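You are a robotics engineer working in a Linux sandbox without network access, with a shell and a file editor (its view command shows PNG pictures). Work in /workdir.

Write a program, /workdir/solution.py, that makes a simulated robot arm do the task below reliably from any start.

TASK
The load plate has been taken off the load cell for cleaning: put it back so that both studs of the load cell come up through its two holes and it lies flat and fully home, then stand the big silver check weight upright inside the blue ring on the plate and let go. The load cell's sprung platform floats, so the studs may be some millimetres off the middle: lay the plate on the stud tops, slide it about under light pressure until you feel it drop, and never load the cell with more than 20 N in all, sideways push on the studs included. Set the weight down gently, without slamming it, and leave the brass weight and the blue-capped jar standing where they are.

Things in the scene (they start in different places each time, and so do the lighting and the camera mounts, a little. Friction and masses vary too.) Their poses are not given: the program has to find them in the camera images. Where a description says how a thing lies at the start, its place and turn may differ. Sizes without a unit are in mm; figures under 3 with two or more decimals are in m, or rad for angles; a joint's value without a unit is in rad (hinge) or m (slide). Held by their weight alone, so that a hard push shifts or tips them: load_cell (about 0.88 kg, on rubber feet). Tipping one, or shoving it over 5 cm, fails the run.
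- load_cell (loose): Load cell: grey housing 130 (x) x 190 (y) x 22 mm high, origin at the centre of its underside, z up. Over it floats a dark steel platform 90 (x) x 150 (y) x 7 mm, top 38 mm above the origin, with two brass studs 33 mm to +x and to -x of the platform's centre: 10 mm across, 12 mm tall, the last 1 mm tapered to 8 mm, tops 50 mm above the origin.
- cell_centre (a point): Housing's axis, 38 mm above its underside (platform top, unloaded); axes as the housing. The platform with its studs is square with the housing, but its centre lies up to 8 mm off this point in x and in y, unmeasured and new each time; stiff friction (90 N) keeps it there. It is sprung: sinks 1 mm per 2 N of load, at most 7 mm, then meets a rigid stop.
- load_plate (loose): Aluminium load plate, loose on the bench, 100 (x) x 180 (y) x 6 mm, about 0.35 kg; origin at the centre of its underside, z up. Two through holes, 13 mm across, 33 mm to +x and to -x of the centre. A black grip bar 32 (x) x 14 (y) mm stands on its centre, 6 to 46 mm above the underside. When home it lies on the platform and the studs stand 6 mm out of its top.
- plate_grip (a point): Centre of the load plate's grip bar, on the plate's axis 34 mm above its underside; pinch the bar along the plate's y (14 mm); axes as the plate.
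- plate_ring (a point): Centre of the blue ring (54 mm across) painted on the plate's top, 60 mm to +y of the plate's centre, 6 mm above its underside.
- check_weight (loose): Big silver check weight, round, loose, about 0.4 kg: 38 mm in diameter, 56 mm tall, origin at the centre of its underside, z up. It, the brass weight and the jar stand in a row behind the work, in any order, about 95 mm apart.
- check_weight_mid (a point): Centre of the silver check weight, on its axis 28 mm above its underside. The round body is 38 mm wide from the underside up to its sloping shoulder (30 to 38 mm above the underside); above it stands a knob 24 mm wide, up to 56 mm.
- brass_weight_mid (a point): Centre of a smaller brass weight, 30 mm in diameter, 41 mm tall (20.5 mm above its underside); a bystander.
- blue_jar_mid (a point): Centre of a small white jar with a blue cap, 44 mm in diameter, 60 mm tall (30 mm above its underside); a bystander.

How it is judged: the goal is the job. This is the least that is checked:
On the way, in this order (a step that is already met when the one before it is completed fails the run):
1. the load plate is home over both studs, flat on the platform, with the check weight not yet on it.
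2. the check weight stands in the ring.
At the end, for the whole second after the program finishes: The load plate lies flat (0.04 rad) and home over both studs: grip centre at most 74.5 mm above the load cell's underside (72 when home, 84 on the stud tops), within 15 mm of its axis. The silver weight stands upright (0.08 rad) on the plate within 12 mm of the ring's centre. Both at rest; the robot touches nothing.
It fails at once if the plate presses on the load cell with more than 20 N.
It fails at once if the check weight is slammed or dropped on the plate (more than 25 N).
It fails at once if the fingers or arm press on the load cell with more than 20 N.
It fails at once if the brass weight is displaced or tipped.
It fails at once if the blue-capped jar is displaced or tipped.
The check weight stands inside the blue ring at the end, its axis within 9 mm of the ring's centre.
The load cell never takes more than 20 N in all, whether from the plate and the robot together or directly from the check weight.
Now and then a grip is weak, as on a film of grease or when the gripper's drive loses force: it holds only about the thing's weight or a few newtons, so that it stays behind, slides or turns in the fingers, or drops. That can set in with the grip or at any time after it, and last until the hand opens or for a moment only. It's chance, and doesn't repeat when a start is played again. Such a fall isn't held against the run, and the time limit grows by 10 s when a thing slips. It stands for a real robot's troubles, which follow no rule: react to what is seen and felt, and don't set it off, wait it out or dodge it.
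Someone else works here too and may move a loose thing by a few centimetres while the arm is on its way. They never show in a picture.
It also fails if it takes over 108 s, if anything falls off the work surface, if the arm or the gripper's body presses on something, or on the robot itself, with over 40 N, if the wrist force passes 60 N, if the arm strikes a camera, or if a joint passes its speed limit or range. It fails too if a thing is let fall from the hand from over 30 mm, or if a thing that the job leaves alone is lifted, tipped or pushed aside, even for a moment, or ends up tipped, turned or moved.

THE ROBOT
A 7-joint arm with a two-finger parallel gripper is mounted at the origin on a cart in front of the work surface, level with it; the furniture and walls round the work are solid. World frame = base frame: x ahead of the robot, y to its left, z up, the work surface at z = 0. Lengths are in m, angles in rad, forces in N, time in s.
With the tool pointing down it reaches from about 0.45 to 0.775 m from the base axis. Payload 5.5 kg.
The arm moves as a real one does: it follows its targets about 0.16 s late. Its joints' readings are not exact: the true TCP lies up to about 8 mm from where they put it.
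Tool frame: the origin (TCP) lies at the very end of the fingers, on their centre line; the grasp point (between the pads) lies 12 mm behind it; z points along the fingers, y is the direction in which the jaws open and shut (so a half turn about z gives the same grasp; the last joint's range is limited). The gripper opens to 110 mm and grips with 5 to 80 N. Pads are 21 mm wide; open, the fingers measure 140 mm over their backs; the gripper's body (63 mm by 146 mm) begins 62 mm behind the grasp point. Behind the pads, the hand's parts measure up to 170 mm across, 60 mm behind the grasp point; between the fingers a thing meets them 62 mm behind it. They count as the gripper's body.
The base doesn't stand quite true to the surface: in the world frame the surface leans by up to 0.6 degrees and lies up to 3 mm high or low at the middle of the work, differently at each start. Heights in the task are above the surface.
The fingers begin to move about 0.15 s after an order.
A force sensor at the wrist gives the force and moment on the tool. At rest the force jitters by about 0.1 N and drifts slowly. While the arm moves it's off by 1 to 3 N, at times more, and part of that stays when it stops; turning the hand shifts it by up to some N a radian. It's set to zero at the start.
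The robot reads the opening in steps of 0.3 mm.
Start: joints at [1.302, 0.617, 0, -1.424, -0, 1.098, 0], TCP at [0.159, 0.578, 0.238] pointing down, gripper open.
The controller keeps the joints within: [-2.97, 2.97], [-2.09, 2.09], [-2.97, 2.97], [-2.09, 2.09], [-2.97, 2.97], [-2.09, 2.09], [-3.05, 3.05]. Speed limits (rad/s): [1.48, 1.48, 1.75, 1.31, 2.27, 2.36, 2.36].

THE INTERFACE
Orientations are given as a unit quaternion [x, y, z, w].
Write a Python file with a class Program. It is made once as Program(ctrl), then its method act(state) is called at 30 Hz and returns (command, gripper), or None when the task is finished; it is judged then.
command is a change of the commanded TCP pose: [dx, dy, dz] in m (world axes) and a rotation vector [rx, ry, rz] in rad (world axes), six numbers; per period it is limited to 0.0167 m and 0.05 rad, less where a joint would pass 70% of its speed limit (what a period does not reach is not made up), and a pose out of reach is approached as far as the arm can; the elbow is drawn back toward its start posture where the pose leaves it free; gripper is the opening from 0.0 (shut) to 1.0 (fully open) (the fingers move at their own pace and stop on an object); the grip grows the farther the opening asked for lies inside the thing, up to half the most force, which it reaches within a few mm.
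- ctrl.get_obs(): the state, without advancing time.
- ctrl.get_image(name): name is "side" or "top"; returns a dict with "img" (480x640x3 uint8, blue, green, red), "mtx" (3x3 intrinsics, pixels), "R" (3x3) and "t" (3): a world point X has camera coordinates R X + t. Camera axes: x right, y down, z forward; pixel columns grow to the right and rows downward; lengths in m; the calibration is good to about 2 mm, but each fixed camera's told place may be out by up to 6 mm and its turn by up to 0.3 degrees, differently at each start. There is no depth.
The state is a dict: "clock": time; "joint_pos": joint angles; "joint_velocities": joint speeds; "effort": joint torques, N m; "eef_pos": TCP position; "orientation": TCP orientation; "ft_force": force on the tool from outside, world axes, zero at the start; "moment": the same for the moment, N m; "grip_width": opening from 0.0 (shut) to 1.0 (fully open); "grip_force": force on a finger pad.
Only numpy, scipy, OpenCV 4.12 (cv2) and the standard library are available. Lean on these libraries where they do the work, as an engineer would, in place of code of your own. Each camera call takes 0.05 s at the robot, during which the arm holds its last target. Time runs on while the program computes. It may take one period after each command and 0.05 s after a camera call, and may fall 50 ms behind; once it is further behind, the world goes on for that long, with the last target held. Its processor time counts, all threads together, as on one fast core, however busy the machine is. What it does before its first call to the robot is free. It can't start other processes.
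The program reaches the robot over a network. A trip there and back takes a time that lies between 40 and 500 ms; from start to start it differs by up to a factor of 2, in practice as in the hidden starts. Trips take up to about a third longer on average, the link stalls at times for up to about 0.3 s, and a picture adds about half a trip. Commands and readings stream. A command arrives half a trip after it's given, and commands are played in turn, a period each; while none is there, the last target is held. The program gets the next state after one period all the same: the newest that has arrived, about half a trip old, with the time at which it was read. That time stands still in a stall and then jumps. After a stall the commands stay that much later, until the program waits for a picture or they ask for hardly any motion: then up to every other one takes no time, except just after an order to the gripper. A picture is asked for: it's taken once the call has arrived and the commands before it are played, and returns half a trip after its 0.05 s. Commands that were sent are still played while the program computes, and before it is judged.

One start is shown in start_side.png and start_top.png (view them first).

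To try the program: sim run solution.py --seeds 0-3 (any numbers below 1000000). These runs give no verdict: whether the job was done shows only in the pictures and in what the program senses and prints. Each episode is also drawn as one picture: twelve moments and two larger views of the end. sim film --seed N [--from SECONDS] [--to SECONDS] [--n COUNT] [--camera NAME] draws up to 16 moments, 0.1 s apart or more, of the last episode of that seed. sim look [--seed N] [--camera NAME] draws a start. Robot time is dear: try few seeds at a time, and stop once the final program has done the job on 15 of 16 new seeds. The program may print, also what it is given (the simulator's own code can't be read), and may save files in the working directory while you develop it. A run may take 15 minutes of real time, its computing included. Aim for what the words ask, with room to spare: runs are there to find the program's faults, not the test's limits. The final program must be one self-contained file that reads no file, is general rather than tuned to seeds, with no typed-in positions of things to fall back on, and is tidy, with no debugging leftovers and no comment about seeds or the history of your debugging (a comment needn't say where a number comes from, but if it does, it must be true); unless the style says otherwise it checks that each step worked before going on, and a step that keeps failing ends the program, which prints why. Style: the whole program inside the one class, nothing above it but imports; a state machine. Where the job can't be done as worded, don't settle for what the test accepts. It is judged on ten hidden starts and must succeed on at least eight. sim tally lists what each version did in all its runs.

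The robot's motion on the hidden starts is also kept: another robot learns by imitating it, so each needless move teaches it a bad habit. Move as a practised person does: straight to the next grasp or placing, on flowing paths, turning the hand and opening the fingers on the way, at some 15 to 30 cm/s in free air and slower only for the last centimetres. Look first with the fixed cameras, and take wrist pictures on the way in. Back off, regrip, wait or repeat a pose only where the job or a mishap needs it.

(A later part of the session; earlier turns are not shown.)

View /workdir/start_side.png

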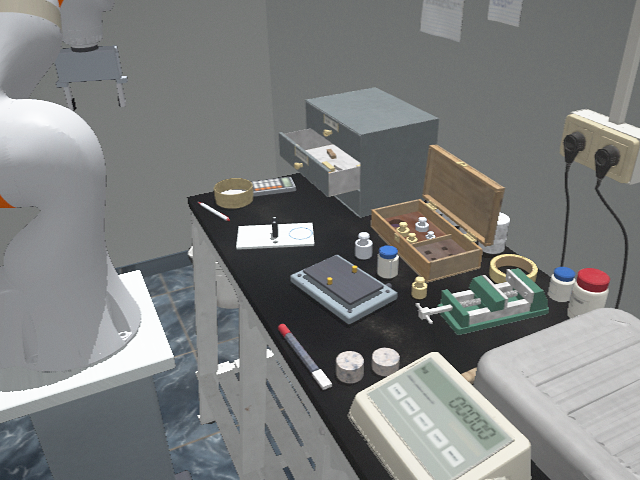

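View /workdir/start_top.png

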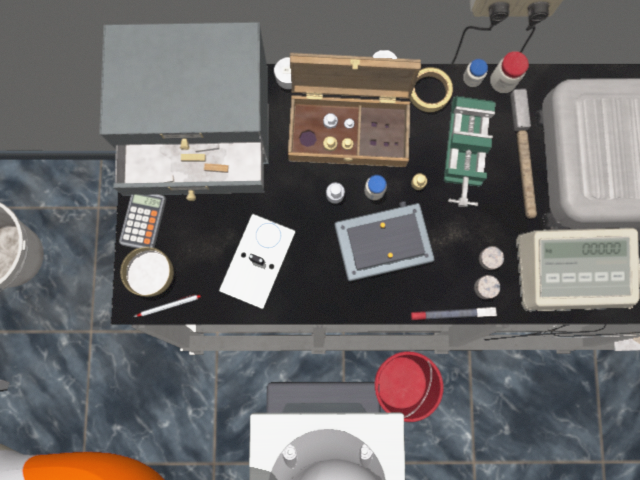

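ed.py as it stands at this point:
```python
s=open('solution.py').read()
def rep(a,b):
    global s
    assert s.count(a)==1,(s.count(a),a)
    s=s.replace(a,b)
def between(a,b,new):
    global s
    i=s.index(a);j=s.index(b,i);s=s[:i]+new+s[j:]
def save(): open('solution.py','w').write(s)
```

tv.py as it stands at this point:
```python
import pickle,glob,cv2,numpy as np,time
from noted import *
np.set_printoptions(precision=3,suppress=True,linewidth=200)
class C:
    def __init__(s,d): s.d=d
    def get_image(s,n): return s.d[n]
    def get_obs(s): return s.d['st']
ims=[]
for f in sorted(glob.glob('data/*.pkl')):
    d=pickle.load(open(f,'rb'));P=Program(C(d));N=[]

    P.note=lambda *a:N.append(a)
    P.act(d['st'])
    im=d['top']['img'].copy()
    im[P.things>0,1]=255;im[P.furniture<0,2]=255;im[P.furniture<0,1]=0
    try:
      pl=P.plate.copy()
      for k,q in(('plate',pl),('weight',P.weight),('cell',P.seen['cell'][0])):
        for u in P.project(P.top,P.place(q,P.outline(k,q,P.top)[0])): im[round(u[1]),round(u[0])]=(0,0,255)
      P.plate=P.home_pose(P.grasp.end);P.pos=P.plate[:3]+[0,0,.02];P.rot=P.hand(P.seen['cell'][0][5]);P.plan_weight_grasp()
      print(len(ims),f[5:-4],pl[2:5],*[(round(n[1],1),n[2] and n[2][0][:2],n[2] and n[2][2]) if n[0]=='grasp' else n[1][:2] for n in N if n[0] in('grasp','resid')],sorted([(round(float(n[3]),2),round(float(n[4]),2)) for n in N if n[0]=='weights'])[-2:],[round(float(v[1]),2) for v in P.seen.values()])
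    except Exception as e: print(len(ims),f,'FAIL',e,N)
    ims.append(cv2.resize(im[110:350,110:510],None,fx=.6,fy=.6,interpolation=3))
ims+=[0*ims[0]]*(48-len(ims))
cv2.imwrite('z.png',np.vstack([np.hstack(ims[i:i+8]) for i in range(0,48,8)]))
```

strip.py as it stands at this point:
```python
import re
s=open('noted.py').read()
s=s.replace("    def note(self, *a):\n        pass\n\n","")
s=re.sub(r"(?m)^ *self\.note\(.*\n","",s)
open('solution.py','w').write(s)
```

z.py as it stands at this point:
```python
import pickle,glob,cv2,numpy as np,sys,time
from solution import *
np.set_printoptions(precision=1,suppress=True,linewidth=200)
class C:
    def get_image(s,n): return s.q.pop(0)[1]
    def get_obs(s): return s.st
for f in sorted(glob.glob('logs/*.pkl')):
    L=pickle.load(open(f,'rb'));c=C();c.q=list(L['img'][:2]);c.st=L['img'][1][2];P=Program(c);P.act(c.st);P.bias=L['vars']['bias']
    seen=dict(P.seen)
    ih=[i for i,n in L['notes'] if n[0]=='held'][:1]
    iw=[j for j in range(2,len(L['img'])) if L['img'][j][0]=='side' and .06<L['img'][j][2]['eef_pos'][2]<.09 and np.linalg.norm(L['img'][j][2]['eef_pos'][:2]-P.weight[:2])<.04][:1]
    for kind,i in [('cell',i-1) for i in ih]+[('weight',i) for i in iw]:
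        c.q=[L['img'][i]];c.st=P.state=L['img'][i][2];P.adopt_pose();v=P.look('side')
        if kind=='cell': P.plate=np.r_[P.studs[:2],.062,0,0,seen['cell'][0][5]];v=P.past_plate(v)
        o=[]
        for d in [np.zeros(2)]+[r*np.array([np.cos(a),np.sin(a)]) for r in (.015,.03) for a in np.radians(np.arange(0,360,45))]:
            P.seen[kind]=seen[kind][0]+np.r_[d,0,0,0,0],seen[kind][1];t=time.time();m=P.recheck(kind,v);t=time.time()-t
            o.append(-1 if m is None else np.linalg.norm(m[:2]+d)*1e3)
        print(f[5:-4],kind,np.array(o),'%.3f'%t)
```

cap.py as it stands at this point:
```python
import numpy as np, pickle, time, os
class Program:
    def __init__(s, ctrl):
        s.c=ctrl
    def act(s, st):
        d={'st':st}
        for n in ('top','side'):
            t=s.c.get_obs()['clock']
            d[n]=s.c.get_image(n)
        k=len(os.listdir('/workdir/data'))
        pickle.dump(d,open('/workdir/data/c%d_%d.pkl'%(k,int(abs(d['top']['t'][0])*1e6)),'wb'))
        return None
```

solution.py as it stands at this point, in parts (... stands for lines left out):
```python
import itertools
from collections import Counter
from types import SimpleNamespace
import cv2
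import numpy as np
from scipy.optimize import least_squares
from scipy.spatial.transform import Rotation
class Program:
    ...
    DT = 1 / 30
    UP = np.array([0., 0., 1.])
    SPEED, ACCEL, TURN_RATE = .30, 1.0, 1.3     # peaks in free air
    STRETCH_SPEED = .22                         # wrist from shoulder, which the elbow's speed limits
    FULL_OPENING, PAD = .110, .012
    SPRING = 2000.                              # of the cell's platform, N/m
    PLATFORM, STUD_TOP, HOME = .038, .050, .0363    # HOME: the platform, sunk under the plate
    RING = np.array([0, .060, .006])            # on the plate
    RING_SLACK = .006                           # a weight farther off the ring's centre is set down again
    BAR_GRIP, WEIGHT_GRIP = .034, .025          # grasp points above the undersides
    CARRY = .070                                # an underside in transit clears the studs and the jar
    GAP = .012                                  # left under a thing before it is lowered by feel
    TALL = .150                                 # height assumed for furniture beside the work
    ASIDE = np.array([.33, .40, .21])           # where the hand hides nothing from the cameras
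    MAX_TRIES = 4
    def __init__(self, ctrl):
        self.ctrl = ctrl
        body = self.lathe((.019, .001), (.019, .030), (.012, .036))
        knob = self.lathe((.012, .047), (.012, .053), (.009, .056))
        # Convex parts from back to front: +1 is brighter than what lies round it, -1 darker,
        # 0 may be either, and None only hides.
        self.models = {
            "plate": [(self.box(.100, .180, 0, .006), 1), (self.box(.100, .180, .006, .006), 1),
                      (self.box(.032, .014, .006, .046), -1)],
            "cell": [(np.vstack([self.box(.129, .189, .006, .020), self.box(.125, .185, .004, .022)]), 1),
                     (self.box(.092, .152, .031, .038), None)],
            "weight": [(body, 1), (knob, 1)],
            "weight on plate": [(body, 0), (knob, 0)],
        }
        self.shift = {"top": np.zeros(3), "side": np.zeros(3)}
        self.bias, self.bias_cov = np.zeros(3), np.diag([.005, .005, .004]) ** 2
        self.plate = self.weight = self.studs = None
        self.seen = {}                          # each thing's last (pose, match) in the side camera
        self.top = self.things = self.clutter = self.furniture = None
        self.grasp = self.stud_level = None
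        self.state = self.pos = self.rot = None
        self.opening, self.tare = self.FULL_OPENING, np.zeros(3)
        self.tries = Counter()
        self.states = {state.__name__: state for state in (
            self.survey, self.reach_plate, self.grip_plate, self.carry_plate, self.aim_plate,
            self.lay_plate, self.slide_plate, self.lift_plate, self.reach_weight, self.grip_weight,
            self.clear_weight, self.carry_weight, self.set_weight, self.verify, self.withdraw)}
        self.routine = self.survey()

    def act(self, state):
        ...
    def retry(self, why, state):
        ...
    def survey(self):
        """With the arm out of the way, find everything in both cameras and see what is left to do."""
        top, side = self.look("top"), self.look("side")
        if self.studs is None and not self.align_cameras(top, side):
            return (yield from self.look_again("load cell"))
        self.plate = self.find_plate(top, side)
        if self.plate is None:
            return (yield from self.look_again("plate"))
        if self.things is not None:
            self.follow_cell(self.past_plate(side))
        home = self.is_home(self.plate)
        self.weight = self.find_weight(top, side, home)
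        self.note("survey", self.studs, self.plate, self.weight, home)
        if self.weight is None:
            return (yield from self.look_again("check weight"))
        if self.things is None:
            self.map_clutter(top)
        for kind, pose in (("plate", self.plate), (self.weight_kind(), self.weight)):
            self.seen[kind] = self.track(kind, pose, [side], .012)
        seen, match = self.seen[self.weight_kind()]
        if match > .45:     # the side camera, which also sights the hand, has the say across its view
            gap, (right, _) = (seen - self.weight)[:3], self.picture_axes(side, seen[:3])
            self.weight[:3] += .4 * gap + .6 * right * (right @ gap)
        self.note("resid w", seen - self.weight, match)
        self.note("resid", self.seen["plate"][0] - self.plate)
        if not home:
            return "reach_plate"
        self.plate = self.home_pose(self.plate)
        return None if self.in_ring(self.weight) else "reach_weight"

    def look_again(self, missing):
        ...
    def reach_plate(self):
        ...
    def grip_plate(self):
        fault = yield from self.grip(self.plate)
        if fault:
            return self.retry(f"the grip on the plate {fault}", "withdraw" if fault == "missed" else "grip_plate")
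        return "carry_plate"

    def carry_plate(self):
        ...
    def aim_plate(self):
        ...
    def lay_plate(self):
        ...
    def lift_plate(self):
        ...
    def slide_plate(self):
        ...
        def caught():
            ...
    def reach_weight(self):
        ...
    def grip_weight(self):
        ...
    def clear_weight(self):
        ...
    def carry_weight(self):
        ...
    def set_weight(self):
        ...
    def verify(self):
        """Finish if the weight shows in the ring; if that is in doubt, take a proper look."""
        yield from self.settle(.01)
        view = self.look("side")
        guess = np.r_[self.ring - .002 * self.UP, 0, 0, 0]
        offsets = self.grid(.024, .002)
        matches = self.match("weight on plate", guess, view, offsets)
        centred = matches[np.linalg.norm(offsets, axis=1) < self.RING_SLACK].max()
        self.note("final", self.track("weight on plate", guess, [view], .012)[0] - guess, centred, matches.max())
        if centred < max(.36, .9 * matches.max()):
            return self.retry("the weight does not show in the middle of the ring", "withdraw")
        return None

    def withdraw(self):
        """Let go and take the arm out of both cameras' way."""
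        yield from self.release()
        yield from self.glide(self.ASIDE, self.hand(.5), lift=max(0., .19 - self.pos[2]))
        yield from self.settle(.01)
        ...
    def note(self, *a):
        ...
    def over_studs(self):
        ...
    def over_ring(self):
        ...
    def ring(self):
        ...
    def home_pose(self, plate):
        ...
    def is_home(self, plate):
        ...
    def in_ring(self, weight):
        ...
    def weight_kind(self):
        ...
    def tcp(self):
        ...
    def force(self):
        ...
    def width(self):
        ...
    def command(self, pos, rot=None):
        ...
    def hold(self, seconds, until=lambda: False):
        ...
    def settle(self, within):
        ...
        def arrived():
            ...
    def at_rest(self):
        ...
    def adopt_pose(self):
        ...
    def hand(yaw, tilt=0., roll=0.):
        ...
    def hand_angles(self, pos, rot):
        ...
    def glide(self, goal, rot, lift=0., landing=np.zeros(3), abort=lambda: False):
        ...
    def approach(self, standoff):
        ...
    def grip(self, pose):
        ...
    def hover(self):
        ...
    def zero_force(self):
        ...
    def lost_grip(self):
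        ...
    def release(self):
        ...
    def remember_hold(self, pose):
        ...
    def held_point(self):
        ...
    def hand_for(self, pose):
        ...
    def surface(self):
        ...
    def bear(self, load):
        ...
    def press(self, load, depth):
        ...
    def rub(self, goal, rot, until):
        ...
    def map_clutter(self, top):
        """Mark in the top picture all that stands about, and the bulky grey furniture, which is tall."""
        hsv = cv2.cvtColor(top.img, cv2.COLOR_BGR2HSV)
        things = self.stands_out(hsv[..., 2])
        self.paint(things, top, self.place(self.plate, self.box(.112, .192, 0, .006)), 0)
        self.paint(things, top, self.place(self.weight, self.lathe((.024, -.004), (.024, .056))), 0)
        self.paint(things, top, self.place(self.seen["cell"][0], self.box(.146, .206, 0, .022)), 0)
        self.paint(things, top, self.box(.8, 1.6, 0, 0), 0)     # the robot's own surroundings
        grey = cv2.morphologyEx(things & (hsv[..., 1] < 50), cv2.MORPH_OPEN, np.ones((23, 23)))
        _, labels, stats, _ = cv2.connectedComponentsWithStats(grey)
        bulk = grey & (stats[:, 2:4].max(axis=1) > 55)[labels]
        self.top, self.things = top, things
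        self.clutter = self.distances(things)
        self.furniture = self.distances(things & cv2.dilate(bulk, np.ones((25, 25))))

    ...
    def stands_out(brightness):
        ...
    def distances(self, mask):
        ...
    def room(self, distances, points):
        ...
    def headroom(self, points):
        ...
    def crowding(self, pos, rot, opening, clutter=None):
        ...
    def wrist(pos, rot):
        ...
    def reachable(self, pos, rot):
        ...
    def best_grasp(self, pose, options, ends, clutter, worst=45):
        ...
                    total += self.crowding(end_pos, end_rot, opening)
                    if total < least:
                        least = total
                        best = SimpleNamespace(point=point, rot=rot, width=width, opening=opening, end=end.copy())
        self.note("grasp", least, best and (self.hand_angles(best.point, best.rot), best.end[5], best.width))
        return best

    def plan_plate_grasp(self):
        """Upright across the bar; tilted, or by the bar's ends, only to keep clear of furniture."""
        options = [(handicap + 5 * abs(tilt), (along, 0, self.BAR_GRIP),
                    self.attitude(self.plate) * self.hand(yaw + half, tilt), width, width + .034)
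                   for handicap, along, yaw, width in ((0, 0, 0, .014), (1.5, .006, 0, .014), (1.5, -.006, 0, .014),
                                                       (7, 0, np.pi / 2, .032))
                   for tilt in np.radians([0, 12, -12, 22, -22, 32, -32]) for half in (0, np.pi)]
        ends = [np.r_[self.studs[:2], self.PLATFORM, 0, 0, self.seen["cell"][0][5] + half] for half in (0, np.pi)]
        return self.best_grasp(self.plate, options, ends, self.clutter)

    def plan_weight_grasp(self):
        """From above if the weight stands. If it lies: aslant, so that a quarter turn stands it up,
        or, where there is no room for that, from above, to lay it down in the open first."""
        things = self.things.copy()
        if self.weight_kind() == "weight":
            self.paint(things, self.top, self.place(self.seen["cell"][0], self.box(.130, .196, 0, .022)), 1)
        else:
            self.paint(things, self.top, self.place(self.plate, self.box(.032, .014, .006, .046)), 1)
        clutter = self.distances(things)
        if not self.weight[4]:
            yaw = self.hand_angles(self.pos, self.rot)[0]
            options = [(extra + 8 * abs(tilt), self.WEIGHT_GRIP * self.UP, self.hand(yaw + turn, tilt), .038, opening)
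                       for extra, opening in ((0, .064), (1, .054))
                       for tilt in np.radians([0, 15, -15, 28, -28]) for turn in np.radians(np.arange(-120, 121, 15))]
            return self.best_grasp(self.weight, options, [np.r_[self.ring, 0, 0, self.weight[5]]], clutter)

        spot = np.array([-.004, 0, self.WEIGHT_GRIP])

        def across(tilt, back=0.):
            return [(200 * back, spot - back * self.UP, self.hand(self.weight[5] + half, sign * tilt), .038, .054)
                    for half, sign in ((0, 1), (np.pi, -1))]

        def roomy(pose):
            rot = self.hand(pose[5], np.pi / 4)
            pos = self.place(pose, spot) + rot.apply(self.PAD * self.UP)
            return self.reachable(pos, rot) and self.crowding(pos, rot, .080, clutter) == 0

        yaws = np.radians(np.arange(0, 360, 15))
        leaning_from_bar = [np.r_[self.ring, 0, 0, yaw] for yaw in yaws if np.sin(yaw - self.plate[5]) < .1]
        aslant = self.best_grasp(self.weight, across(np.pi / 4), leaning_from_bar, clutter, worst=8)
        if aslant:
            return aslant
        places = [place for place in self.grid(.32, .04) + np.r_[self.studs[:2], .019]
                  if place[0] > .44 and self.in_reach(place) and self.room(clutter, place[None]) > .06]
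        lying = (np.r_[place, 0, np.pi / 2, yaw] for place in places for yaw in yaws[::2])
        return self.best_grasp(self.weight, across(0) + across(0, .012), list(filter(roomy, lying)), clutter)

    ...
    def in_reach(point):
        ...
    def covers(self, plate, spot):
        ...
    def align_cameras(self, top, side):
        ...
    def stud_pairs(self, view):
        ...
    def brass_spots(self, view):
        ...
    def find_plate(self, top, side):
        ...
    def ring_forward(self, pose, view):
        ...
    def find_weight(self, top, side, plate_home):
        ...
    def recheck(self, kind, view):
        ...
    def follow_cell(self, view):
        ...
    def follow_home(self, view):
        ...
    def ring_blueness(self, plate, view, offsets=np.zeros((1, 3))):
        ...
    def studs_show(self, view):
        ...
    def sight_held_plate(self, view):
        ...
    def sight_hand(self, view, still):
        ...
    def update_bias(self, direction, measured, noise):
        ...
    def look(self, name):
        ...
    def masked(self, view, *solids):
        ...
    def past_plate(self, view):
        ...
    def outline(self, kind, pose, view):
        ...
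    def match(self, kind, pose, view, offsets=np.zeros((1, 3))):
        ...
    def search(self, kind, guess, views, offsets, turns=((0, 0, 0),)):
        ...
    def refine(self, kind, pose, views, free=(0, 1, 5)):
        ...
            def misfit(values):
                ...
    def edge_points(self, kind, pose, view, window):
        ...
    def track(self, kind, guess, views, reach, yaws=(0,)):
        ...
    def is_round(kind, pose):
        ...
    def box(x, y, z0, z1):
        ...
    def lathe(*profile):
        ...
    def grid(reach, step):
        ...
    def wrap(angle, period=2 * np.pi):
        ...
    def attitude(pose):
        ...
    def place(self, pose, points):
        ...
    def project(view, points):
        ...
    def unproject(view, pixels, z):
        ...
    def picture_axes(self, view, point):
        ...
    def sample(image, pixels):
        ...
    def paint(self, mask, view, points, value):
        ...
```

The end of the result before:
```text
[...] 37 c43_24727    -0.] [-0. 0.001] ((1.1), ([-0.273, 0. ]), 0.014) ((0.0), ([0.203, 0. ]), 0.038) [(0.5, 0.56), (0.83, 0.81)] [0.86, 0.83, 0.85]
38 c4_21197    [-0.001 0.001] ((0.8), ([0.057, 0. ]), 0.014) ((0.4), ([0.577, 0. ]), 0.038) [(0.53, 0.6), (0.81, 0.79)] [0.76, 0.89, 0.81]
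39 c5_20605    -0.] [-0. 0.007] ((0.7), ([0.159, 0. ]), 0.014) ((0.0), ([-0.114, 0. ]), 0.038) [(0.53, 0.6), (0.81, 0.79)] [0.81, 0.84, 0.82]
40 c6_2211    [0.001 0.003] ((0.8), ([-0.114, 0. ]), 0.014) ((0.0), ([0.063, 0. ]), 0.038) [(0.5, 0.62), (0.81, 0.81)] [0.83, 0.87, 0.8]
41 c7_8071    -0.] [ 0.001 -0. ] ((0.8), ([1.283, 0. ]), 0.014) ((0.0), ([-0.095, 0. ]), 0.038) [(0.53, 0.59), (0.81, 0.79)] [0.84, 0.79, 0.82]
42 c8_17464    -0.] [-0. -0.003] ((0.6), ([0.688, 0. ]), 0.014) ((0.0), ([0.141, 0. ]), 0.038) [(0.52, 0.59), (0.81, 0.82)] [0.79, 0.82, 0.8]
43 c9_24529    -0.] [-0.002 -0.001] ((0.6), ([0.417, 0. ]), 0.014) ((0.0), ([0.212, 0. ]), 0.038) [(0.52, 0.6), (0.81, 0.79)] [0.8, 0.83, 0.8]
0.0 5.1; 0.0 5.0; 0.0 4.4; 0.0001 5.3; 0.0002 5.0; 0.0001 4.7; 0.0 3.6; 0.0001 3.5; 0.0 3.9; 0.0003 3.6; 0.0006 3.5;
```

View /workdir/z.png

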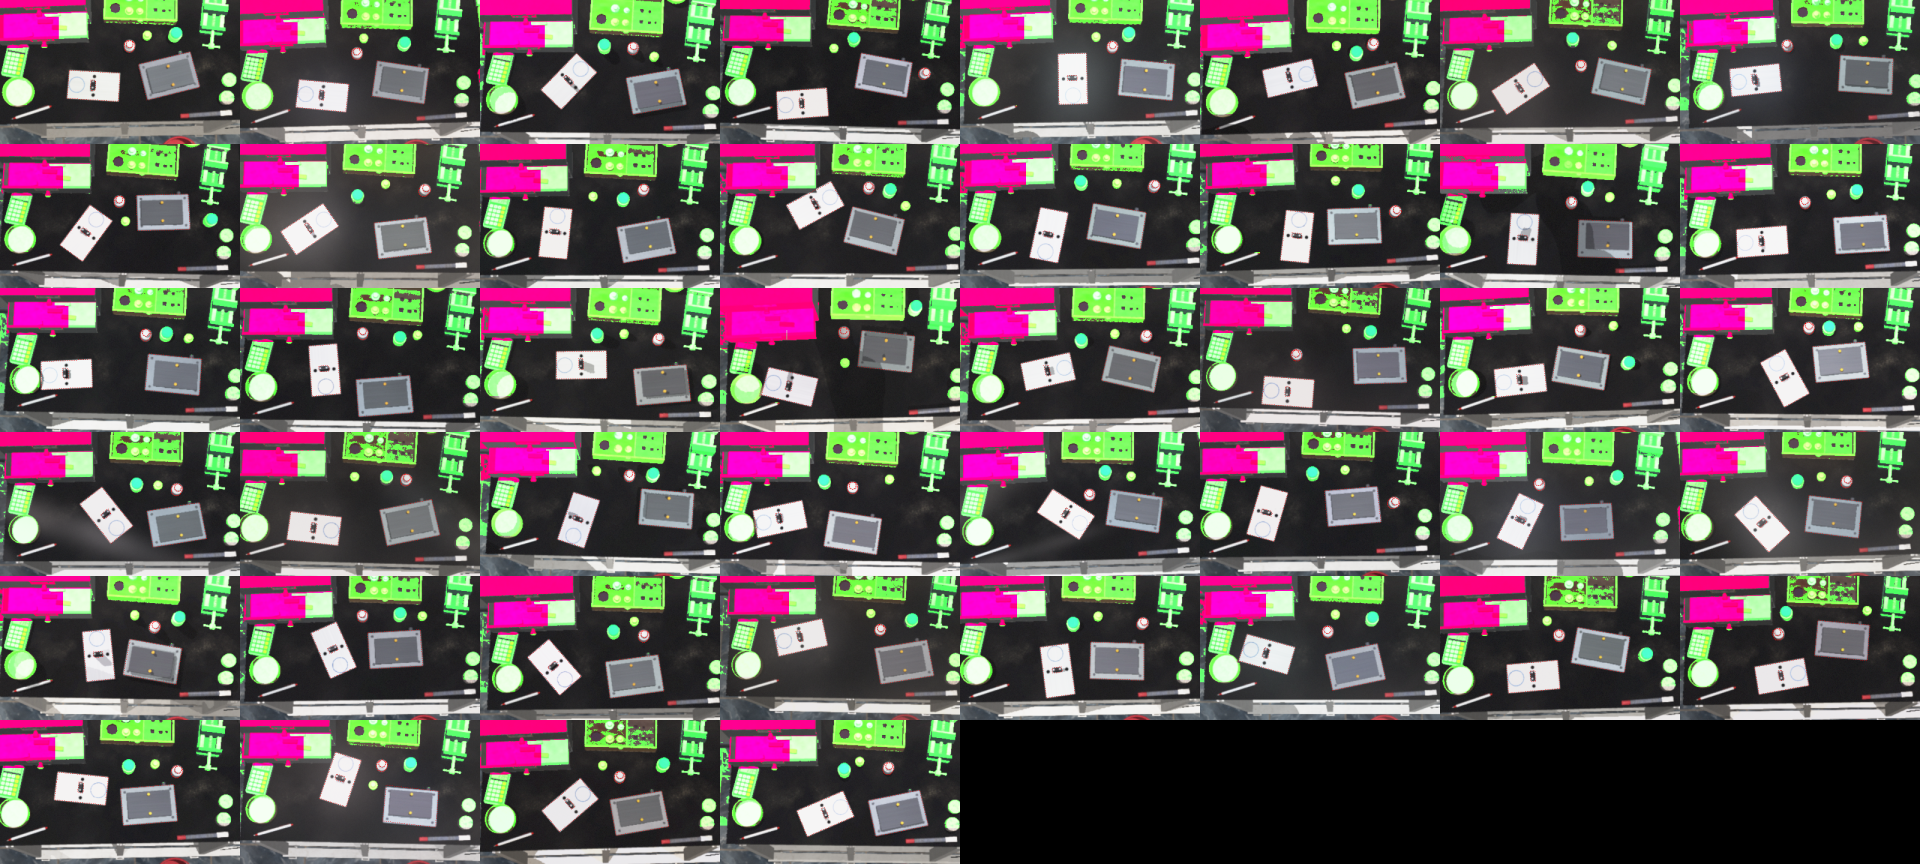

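```bash
cd /workdir; python3 - <<'E'
from ed import *
rep('''        _, labels, stats, _ = cv2.connectedComponentsWithStats(grey)
        bulk = grey & (stats[:, 2:4].max(axis=1) > 55)[labels]
''','''        grey = cv2.dilate(grey, np.ones((27, 27)))
        _, labels, stats, _ = cv2.connectedComponentsWithStats(grey)
        bulk = grey & (stats[:, 2:4].max(axis=1) > 100)[labels]
''')
rep("things & cv2.dilate(bulk, np.ones((25, 25))))","things & bulk)")
save()
E
cp solution.py noted.py; python3 tv.py | sed 's/np.float..//g;s/array//g' | grep -E "0\.209|0\.262|0\.384|0\.032|FAIL|None"| cut -c1-150
```

View /workdir/z.png

```text
5 c14_30972 [ 0. -0. -0.] [ 0.    -0.004] ((0.6), ([0.214, 0.   ]), 0.014) ((2.9), ([-0.339, -0.262]), 0.038) [(0.53, 0.59), (0.81, 0.76)] [0.84, 0.83
7 c16_48649 [0. 0. 0.] [ 0.    -0.005] ((0.7), ([0.08, 0.  ]), 0.014) ((4.3), ([ 1.208, -0.262]), 0.038) [(0.5, 0.57), (0.82, 0.82)] [0.81, 0.86, 0.79
11 c1_24557 [ 0. -0. -0.] [-0.     0.003] ((5.3), ([ 0.501, -0.209]), 0.014) ((2.4), ([0.276, 0.   ]), 0.038) [(0.5, 0.58), (0.73, 0.8)] [0.86, 0.79, 
17 c25_2657 [0. 0. 0.] [ 0.002 -0.001] ((1.1), ([1.678, 0.   ]), 0.014) ((2.5), ([0.096, 0.262]), 0.038) [(0.52, 0.6), (0.82, 0.8)] [0.83, 0.81, 0.81]
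30 c37_10023 [ 0. -0. -0.] [0.    0.002] ((0.7), ([1.128, 0.   ]), 0.014) ((2.6), ([ 0.825, -0.262]), 0.038) [(0.51, 0.58), (0.8, 0.76)] [0.85, 0.82, 
33 c3_19851 [0. 0. 0.] [ 0.001 -0.002] ((2.9), ([1.981, 0.209]), 0.014) ((0.0), ([0.043, 0.   ]), 0.038) [(0.5, 0.59), (0.83, 0.82)] [0.84, 0.82, 0.83
35 c41_15842 [0. 0. 0.] [ 0.002 -0.002] ((1.6), ([ 0.236, -0.209]), 0.014) ((0.0), ([0.176, 0.   ]), 0.038) [(0.49, 0.57), (0.82, 0.81)] [0.79, 0.83, 
39 c5_20605 [ 0. -0. -0.] [-0.     0.007] ((0.7), ([0.159, 0.   ]), 0.014) ((2.5), ([ 0.41 , -0.262]), 0.038) [(0.53, 0.6), (0.81, 0.79)] [0.81, 0.84,
41 c7_8071 [ 0. -0. -0.] [ 0.001 -0.   ] ((2.0), ([ 1.283, -0.209]), 0.014) ((0.0), ([-0.095,  0.   ]), 0.038) [(0.53, 0.59), (0.81, 0.79)] [0.84, 0.7
```

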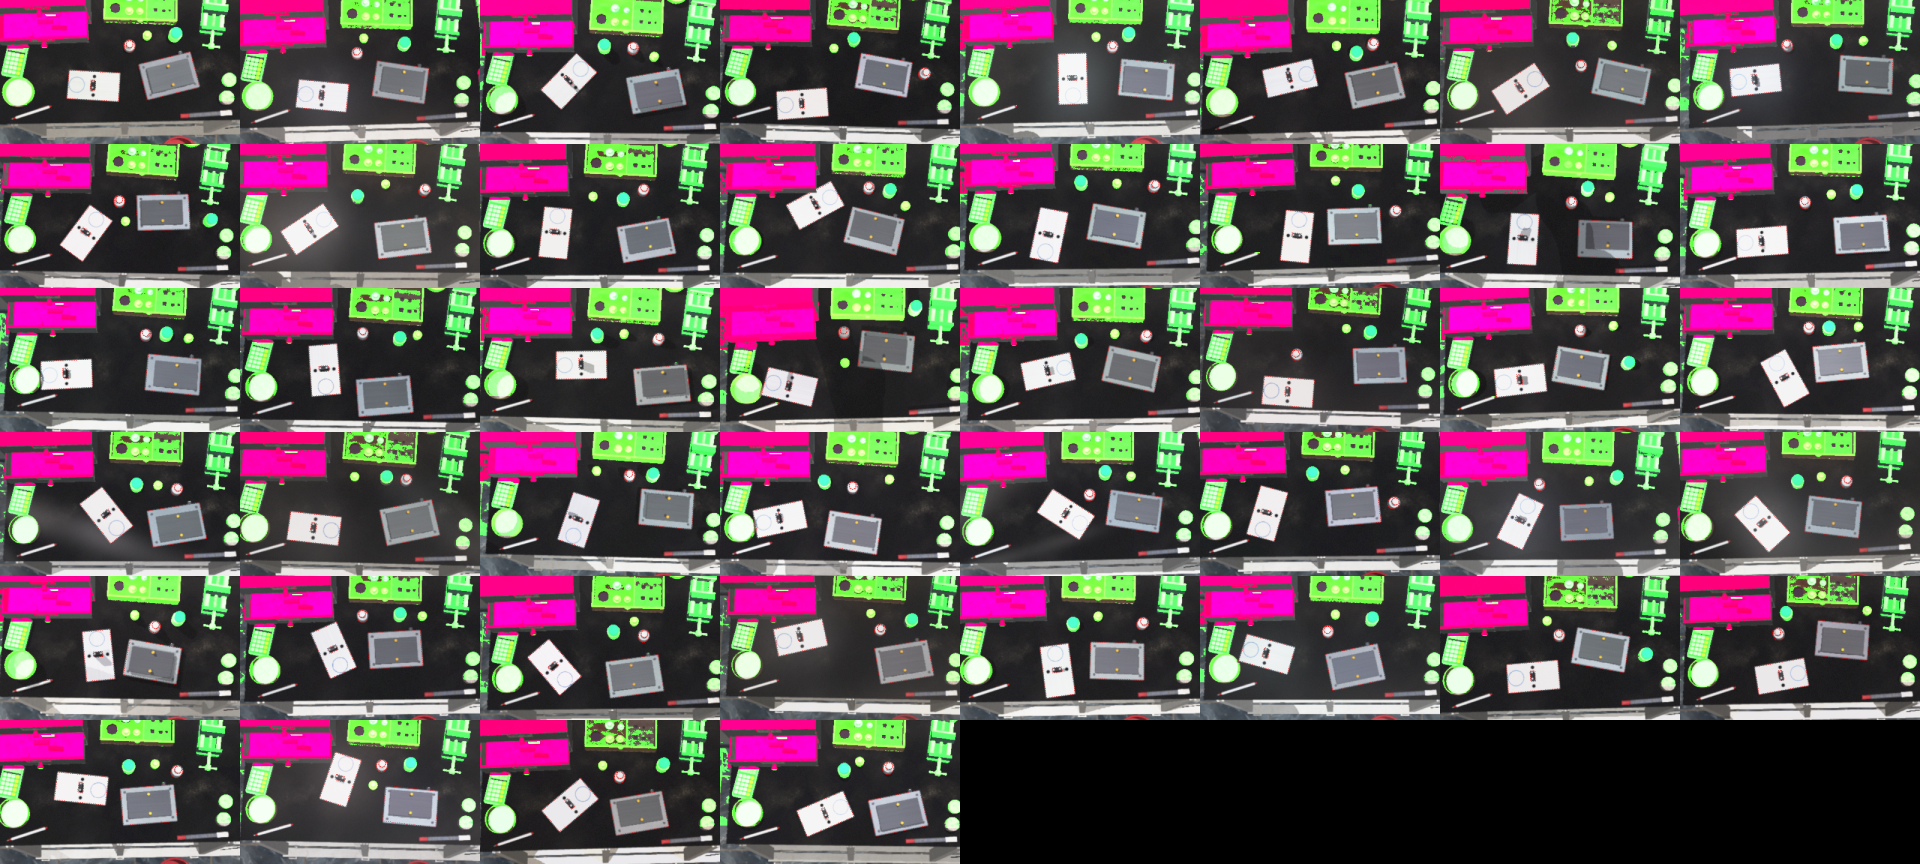

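```bash
cd /workdir; python3 - <<'E'
from ed import *
rep('''            return self.retry("the weight does not show in the middle of the ring", "withdraw")
        return None
''','''            return self.retry("the weight does not show in the middle of the ring", "withdraw")
        self.weight = guess + np.r_[offsets[matches.argmax()], 0, 0, 0]
        return self.finish()

    def finish(self):
        off = 1000 * np.linalg.norm(self.weight[:2] - self.ring[:2])
        print(f"Done: the plate is home and the weight stands about {off:.0f} mm from the ring's centre.")
''')
rep('return None if self.in_ring(self.weight) else','return self.finish() if self.in_ring(self.weight) else')
save()
E
cp solution.py noted.py; python3 strip.py; grep -n "note" solution.py; awk 'length>120{print FNR": "length}' solution.py; sim run solution.py --seeds 200-207
```

```text
seed 200: ran (20.43 s, 0.11 s of it while the program computed)
  peaks (forces smoothed over 0.04 s; joint_speed as a share of its limit): {'wrist_N': 5.44, 'joint_speed': 0.48}
  printed:
    Done: the plate is home and the weight stands about 6 mm from the ring's centre.
seed 201: ran (24.72 s, 0.17 s of it while the program computed)
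  peaks (forces smoothed over 0.04 s; joint_speed as a share of its limit): {'wrist_N': 5.68, 'joint_speed': 0.38}
  printed:
    Done: the plate is home and the weight stands about 12 mm from the ring's centre.
seed 202: ran (20.6 s, 0.14 s of it while the program computed)
  peaks (forces smoothed over 0.04 s; joint_speed as a share of its limit): {'wrist_N': 5.4, 'joint_speed': 0.47}
  printed:
    Done: the plate is home and the weight stands about 3 mm from the ring's centre.
seed 203: ran (21.58 s, 0.12 s of it while the program computed)
  peaks (forces smoothed over 0.04 s; joint_speed as a share of its limit): {'wrist_N': 5.46, 'joint_speed': 0.56}; upsets: ['load_plate was moved 23 mm at 2.9 s']
  printed:
    Done: the plate is home and the weight stands about 4 mm from the ring's centre.
seed 204: ran (24.44 s, 0.13 s of it while the program computed)
  peaks (forces smoothed over 0.04 s; joint_speed as a share of its limit): {'wrist_N': 6.43, 'joint_speed': 0.48}
  printed:
    Done: the plate is home and the weight stands about 2 mm from the ring's centre.
seed 205: ran (1.92 s, 0.12 s of it while the program computed)
  peaks (forces smoothed over 0.04 s; joint_speed as a share of its limit): {'wrist_N': 0.03, 'joint_speed': 0.0}
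  printed:
    Giving up: the plate's grip bar is out of reach.
seed 206: ran (20.51 s, 0.12 s of it while the program computed)
  peaks (forces smoothed over 0.04 s; joint_speed as a share of its limit): {'wrist_N': 5.56, 'joint_speed': 0.57}; upsets: ['load_plate was moved 22 mm at 2.6 s']
  printed:
    Done: the plate is home and the weight stands about 3 mm from the ring's centre.
seed 207: ran (20.49 s, 0.17 s of it while the program computed)
  peaks (forces smoothed over 0.04 s; joint_speed as a share of its limit): {'wrist_N': 5.54, 'joint_speed': 0.49}; upsets: ['load_plate was moved 16 mm at 2.4 s']
  printed:
    Done: the plate is home and the weight stands about 2 mm from the ring's centre.
seed 200 drawn, picture: /workdir/pics/film_71_200.png
seed 201 drawn, picture: /workdir/pics/film_71_201.png
seed 202 drawn, picture: /workdir/pics/film_71_202.png
seed 203 drawn, picture: /workdir/pics/film_71_203.png
seed 204 drawn, picture: /workdir/pics/film_71_204.png
seed 206 drawn, picture: /workdir/pics/film_71_206.png
seed 207 drawn, picture: /workdir/pics/film_71_207.png
8 run
```

```bash
cd /workdir; cat > ends.py <<'E'
import cv2,glob,sys,numpy as np
ims=[]
for s in sys.argv[1:]:
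    f=sorted(glob.glob(f'pics/film_*_{s}.png'),key=lambda f:int(f.split('_')[1]))[-1];im=cv2.imread(f)[675:,600:]
    c=cv2.resize(im[190:350,240:430],None,fx=2.5,fy=2.5,interpolation=cv2.INTER_CUBIC);cv2.putText(c,s,(5,25),0,.8,(0,255,0),2);ims.append(c)
while len(ims)%4: ims.append(0*ims[0])
cv2.imwrite('z.png',np.vstack([np.hstack(ims[i:i+4]) for i in range(0,len(ims),4)]))
E
python3 ends.py 200 201 202 203 204 206 207; sim look --seed 205 --camera top; mkdir -p d205; sed 's#/workdir/data#/workdir/d205#g' cap.py > cap2.py; sim run cap2.py --seeds 205;  (cat noted.py devtail.py; echo "QUIET+=('survey','grasp')") > dev.py;  sim run dev.py --seeds 201
```

View /workdir/z.png

```text
picture: /workdir/pics/look_5.png
seed 205: ran (1.8 s)
  peaks (forces smoothed over 0.04 s; joint_speed as a share of its limit): {'wrist_N': 0.03, 'joint_speed': 0.0}
1 run
seed 201: ran (29.37 s, 0.27 s of it while the program computed)
  peaks (forces smoothed over 0.04 s; joint_speed as a share of its limit): {'wrist_N': 5.79, 'joint_speed': 0.38}
  printed:
    0.55 reach_plate
       3.85 hand -0.0063 -0.0144 0.345
       3.85 recheck cell [-0.     -0.      0.      0.      0.      0.0002] 0.8275 0.8319 0.8231
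       3.85 recheck plate [-0.0003  0.0001  0.      0.      0.      0.006 ] 0.7493 0.7691 0.8142
    3.85 grip_plate
       5.23 grip 0.0138 39.9969 [0. 0. 0.]
    5.23 carry_plate
    7.97 aim_plate
       8.98 held [ 0.0068 -0.0015  0.      0.      0.     -0.0009] 0.8225 0.0196 0.8232
       8.98 recheck cell [ 0.0006 -0.0001  0.      0.      0.     -0.0041] 0.7458 0.746 0.8231
    9.21 lay_plate
       11.18 contact -0.0042 [0.0056 0.0092 0.     0.     0.     0.0058] 0.759 True [0.2981 3.7917 5.8338]
       12.97 contact -0.0136 [-0.0007 -0.0019  0.      0.      0.     -0.003 ] 0.8 True [0.2499 1.1271 7.6462]
       12.97 hand -0.0045 -0.0037 0.6227
    13.34 reach_weight
       15.55 hand -0.0058 -0.0059 0.533
       15.55 recheck cell [ 0.0032 -0.0012  0.      0.      0.      0.0013] 0.7746 0.7885 0.8231
       15.55 ring [-0.001 -0.002  0.   ] 0.14410469 0.040109262
       15.55 recheck weight [0.0001 0.0001 0.     0.     0.     0.    ] 0.7853 0.812 0.8115
    15.55 grip_weight
       17.28 grip 0.0362 40.049 [-0.0053  0.0021 -0.0063]
    17.28 carry_weight
    19.18 set_weight
       19.98 recheck cell [ 0.0017 -0.0009  0.      0.      0.     -0.0089] 0.7787 0.7816 0.8231
       19.98 ring [-0.001 -0.002  0.   ] 0.1782831 0.06028674
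       19.98 hand -0.0036 -0.003 0.55
       19.98 ring fix [ 0.0013 -0.0016  0.0017]
       21.84 set True -0.0153 [-0.7839  0.1239  5.4148]
    22.94 verify
       23.51 final [-0.005  -0.0071  0.      0.      0.      0.    ] 0.4062 0.4176
    Done: the plate is home and the weight stands about 12 mm from the ring's centre.
       27.23 CHECK
       27.88 recheck cell [ 0.0031 -0.0013  0.      0.      0.      0.0006] 0.7842 0.799 0.8231
       27.88 TRUTH weight-ring [-3.7786 -5.3318 -2.    ]
    log 12249
seed 201 drawn, picture: /workdir/pics/film_73_201.png
1 run
```

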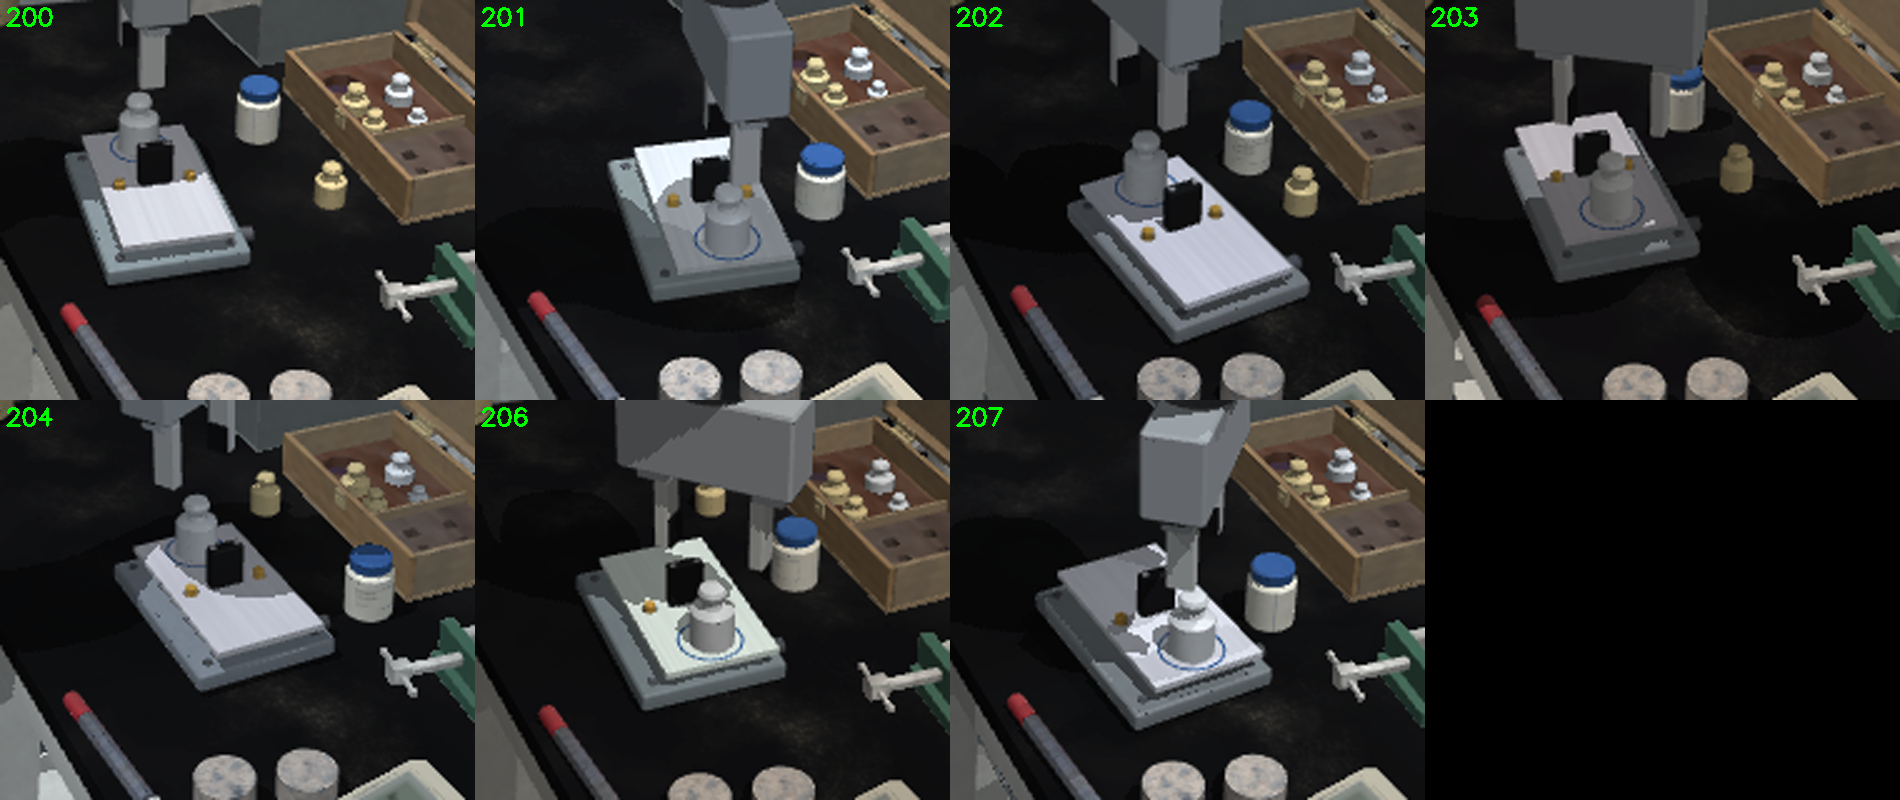

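```bash
cd /workdir; cat > z.py <<'E'
import pickle,glob,cv2,numpy as np
from noted import *
np.set_printoptions(precision=3,suppress=True,linewidth=200)
L=pickle.load(open('logs/12249.pkl','rb'));R=L['vars']['studs']+[0,-.06,0];ims=[]
for i in (-4,-3,-2,-1):
    n,r,_=L['img'][i];u=r['mtx']@(r['R']@(R-L['vars']['shift'][n]+[0,0,.02])+r['t']);u=(u[:2]/u[2]).astype(int)
    ims.append(cv2.resize(r['img'][u[1]-32:u[1]+32,u[0]-40:u[0]+40],None,fx=6,fy=6,interpolation=cv2.INTER_CUBIC))
class C:
    def __init__(s,d): s.d=d
    def get_image(s,n): return s.d[n]
    def get_obs(s): return s.d['st']
d=pickle.load(open(glob.glob('d205/*')[0],'rb'));P=Program(C(d));P.note=print;P.act(d['st'])
im=d['top']['img'].copy();im[P.things>0,1]=255;im[P.furniture<0,2]=255;im[P.furniture<0,1]=0
cv2.imwrite('z.png',np.vstack([np.hstack(ims),np.hstack([d['top']['img'],im,d['side']['img']])]))
for along,yaw,w in((0,0,.014),(.006,0,.014),(-.006,0,.014),(0,np.pi/2,.032)):
  for t in (0,12,-12,22,-22,32,-32):
    rot=P.attitude(P.plate)*P.hand(yaw,np.radians(t));pos=P.place(P.plate,(along,0,.034))+rot.apply([0,0,.012])
    print(along,w,t,P.reachable(pos,rot),round(float(P.crowding(pos,rot,w+.034,P.clutter))))
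E
python3 z.py
```

View /workdir/z.png

```text
weights weight [ 0.773 -0.008  0.     0.     0.     0.   ] 0.30129345175534133 0.4505729344976289
weights weight [ 0.629 -0.126  0.     0.     0.     0.   ] 0.7603482563433692 0.6923278909288082
weights weight [0.564 0.406 0.    0.    0.    0.   ] 0.2588574485969907 0.40251503169752373
weights weight [0.533 0.412 0.    0.    0.    0.   ] 0.256570802609489 0.3717527481971389
weights weight [ 0.474 -0.357  0.     0.     0.     0.   ] 0.4562059059144172 0.5784003793761591
weights weight [ 0.414 -0.345  0.     0.     0.     0.   ] 0.5031622505497585 0.5627238135308964
weights weight [0.395 0.059 0.    0.    0.    0.   ] 0.30715609262988147 0.43480652634904854
survey [ 0.432 -0.033  0.044] [ 0.573  0.158  0.    -0.    -0.    -2.859] [ 0.63  -0.123  0.     0.     0.     0.   ] False
resid w [0.001 0.001 0.    0.    0.    0.   ] 0.8181263950167004
resid [0.001 0.003 0.    0.    0.    0.006]
grasp 45 None
Giving up: the plate's grip bar is out of reach.
0 0.014 0 False 147
0 0.014 12 False 30
0 0.014 -12 False 1009
0 0.014 22 False 9
0 0.014 -22 False 2061
0 0.014 32 False 11
0 0.014 -32 False 5797
0.006 0.014 0 False 79
0.006 0.014 12 False 6
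0.006 0.014 -12 False 728
0.006 0.014 22 False 1
0.006 0.014 -22 False 1658
0.006 0.014 32 False 2
0.006 0.014 -32 False 5620
-0.006 0.014 0 False 249
-0.006 0.014 12 False 66
-0.006 0.014 -12 False 1333
-0.006 0.014 22 False 37
-0.006 0.014 -22 False 2544
-0.006 0.014 32 False 43
-0.006 0.014 -32 False 6831
0 0.032 0 True 1509
0 0.032 12 True 1882
0 0.032 -12 True 1786
0 0.032 22 True 1866
0 0.032 -22 True 1791
0 0.032 32 True 1188
0 0.032 -32 True 2001
```

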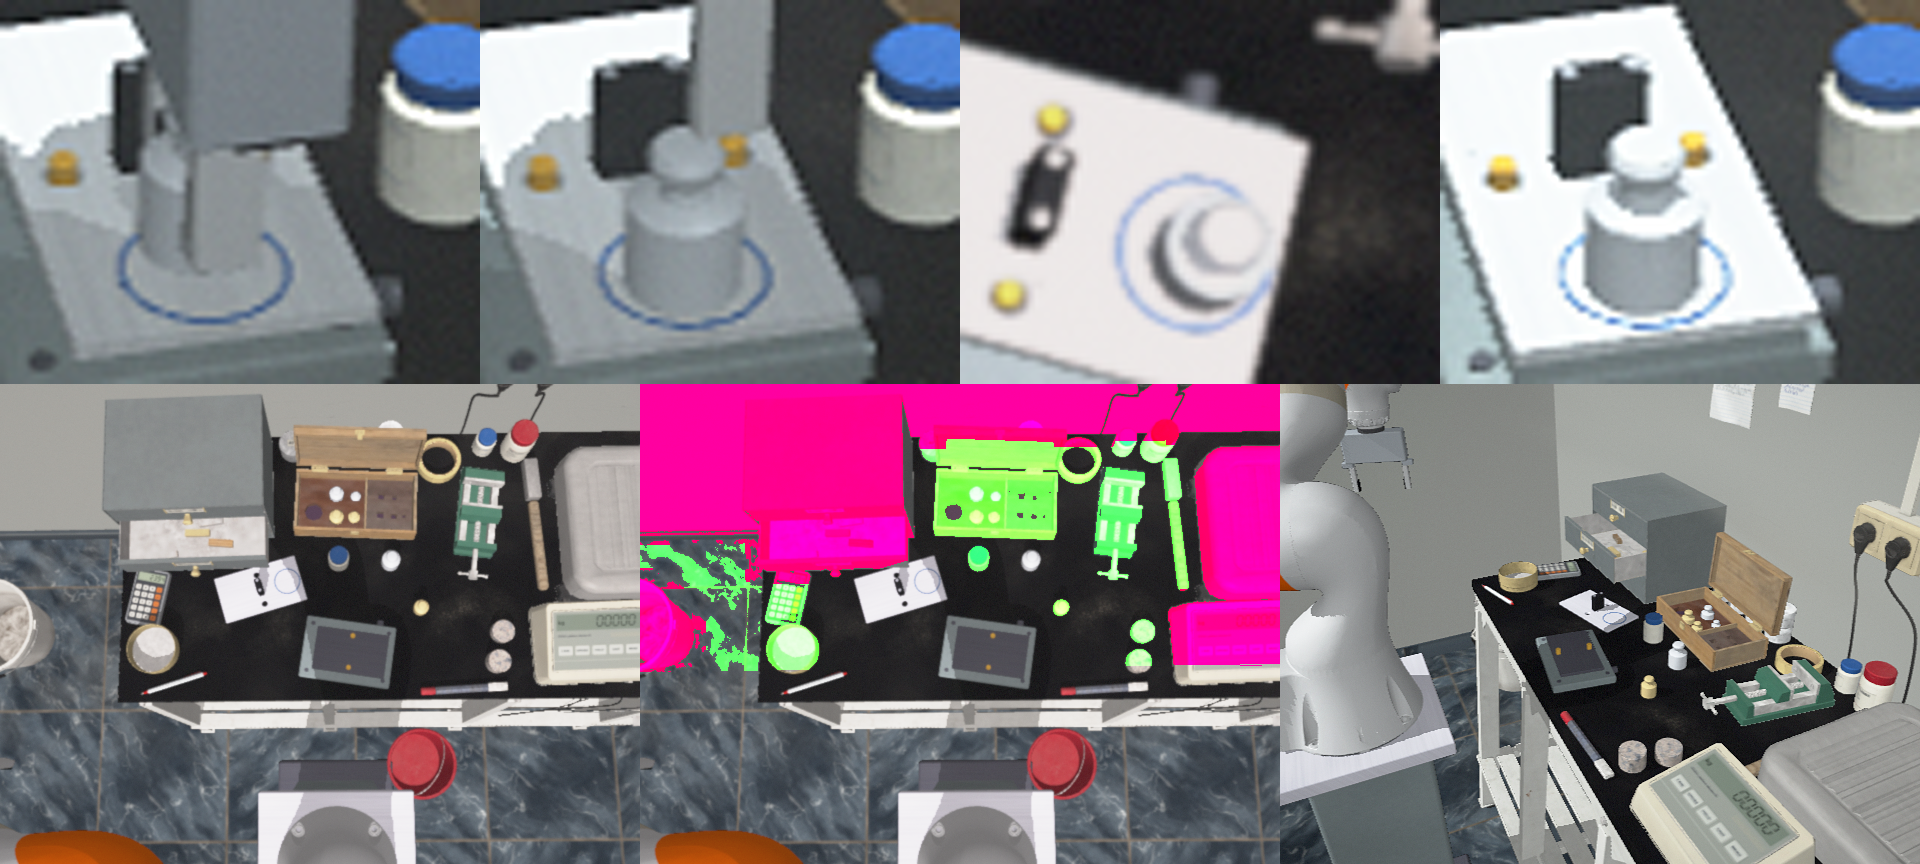

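```bash
cd /workdir; cp noted.py solution.py; python3 - <<'E'
from ed import *
rep('''        self.weight = guess + np.r_[offsets[matches.argmax()], 0, 0, 0]
        return self.finish()

    def finish(self):
        off = 1000 * np.linalg.norm(self.weight[:2] - self.ring[:2])
        print(f"Done: the plate is home and the weight stands about {off:.0f} mm from the ring's centre.")
''','''        return "finish"

    def finish(self):
        print("Done: the plate is home and the weight stands in the ring.")
        yield self.command(self.pos)
''')
rep('return self.finish() if self.in_ring','return "finish" if self.in_ring')
rep('''        return "carry_plate"
''','''        return "carry_plate" if self.grasp.end[2] else "clear_plate"

    def clear_plate(self):
        """Draw the plate out from beside the furniture, to where it can be gripped upright."""
        pos, rot = self.hand_for(self.grasp.end)
        arrived = yield from self.glide(pos + .002 * self.UP, rot, lift=.006, landing=.004 * self.UP,
                                        abort=self.lost_grip)
        yield from self.settle(.002)
        yield from self.release()
        if not arrived:
            return self.retry("the plate slipped out", "withdraw")
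        seen, match = self.seen["plate"]
        self.seen["plate"], self.plate = (seen + self.grasp.end - self.plate, match), self.grasp.end
        return self.retry("the plate lay too close to the furniture", "reach_plate")
''')
between('        self.states = {','        self.routine = self.survey()','''        self.states = {state.__name__: state for state in (
            self.survey, self.reach_plate, self.grip_plate, self.clear_plate, self.carry_plate, self.aim_plate,
            self.lay_plate, self.slide_plate, self.lift_plate, self.reach_weight, self.grip_weight,
            self.clear_weight, self.carry_weight, self.set_weight, self.verify, self.finish, self.withdraw)}
''')
between('    def plan_plate_grasp(','    def plan_weight_grasp(','''    def plan_plate_grasp(self):
        """Across the bar, tilted only to keep clear of furniture. If no such grasp also reaches the cell,
        any grasp that serves to draw the plate out into the open."""
        def options(*holds):
            return [(handicap + 5 * abs(tilt), (along, 0, self.BAR_GRIP),
                     self.attitude(self.plate) * self.hand(yaw + half, tilt), width, width + .034)
                    for handicap, along, yaw, width in holds
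                    for tilt in np.radians([0, 12, -12, 22, -22, 32, -32]) for half in (0, np.pi)]

        across = options((0, 0, 0, .014), (1.5, .006, 0, .014), (1.5, -.006, 0, .014))
        homes = [np.r_[self.studs[:2], self.PLATFORM, 0, 0, self.seen["cell"][0][5] + half] for half in (0, np.pi)]
        return (self.best_grasp(self.plate, across, homes, self.clutter, worst=8)
                or self.best_grasp(self.plate, across + options((5, 0, np.pi / 2, .032)), self.open_place(), self.clutter)
                or self.best_grasp(self.plate, across, homes, self.clutter))

    def open_place(self):
        """The nearest pose on the bench, as a list of one or none, at which the plate can be gripped upright."""
        things = self.things & (self.furniture > 0)
        self.paint(things, self.top, self.place(self.seen["cell"][0], self.box(.130, .196, 0, .022)), 1)
        self.paint(things, self.top, self.place(self.weight, self.lathe((.019, 0), (.019, .03))), 1)
        clutter = self.distances(things)
        footprint = np.array(list(itertools.product(np.linspace(-.05, .05, 11), np.linspace(-.09, .09, 19), [.006])))
        footprint = self.place(self.plate, footprint)
        rot = self.hand(self.wrap(self.plate[5], np.pi))
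        for move in sorted(self.grid(.1, .0125), key=np.linalg.norm) if self.plate[2] == 0 else ():
            pos = self.plate[:3] + move + (self.BAR_GRIP - self.PAD) * self.UP
            if (all(self.room(clutter, footprint + share * move) > .008 for share in (.5, 1)) and pos[0] > .44
                    and self.reachable(pos, rot) and self.crowding(pos, rot, .048) == 0):
                return [self.plate + np.r_[move, 0, 0, 0]]
        return []

''')
rep('''                or self.best_grasp(self.plate, across + options((5, 0, np.pi / 2, .032)), self.open_place(), self.clutter)''','''                or self.best_grasp(self.plate, across + by_ends, self.open_place(), self.clutter)''')
rep('''        homes = [''','''        by_ends = options((5, 0, np.pi / 2, .032))
        homes = [''')
rep("        return self.best_grasp(self.plate, options, ends, self.clutter)\n","") if "self.best_grasp(self.plate, options, ends" in s else None
save()
E
cp solution.py noted.py; python3 tv.py | grep -c FAIL; python3 - <<'E'
import pickle,glob,numpy as np,time
from noted import *
np.set_printoptions(precision=3,suppress=True,linewidth=200)
class C:
    def __init__(s,d): s.d=d
    def get_image(s,n): return s.d[n]
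    def get_obs(s): return s.d['st']
# planner coverage: put the plate at many poses in captured scenes
rng=np.random.default_rng(0);cnt=Counter()
for f in glob.glob('d205/*')+sorted(glob.glob('data/*'))[::6]:
    d=pickle.load(open(f,'rb'));P=Program(C(d));P.act(d['st'])
    if '205' in f: print(P.grasp.end,P.hand_angles(P.grasp.point,P.grasp.rot))
    for i in range(25):
        P.plate=np.r_[rng.uniform(.42,.585),rng.uniform(.1,.25),0,0,0,rng.uniform(-3.1,3.1)]
        if np.hypot(*P.plate[:2])<.435: continue
        g=P.plan_plate_grasp();k='none' if g is None else 'direct' if g.end[2] else 'shift%.3f'%g.width;cnt[k]+=1
        if g is None: print(P.plate[[0,1,5]],P.open_place())
print(cnt)
E
(cat noted.py devtail.py; echo "QUIET+=('survey','hand');CHECK=False") > dev.py;  sim run dev.py --seeds 205
```

```text
0
Giving up: the plate's grip bar is out of reach.
seed 205: ran (1.95 s, 0.15 s of it while the program computed)
  peaks (forces smoothed over 0.04 s; joint_speed as a share of its limit): {'wrist_N': 0.03, 'joint_speed': 0.0}
  printed:
       0.43 grasp 45 None
    Giving up: the plate's grip bar is out of reach.
    0.43 reach_plate
    log 29043
1 run
Traceback (most recent call last):
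  File "<stdin>", line 71, in <module>
  File "/workdir/ed.py", line 4, in rep
    assert s.count(a)==1,(s.count(a),a)
           ^^^^^^^^^^^^^
AssertionError: (0, '        return self.best_grasp(self.plate, options, ends, self.clutter)\n')
Traceback (most recent call last):
  File "<stdin>", line 12, in <module>
AttributeError: 'NoneType' object has no attribute 'end'
```

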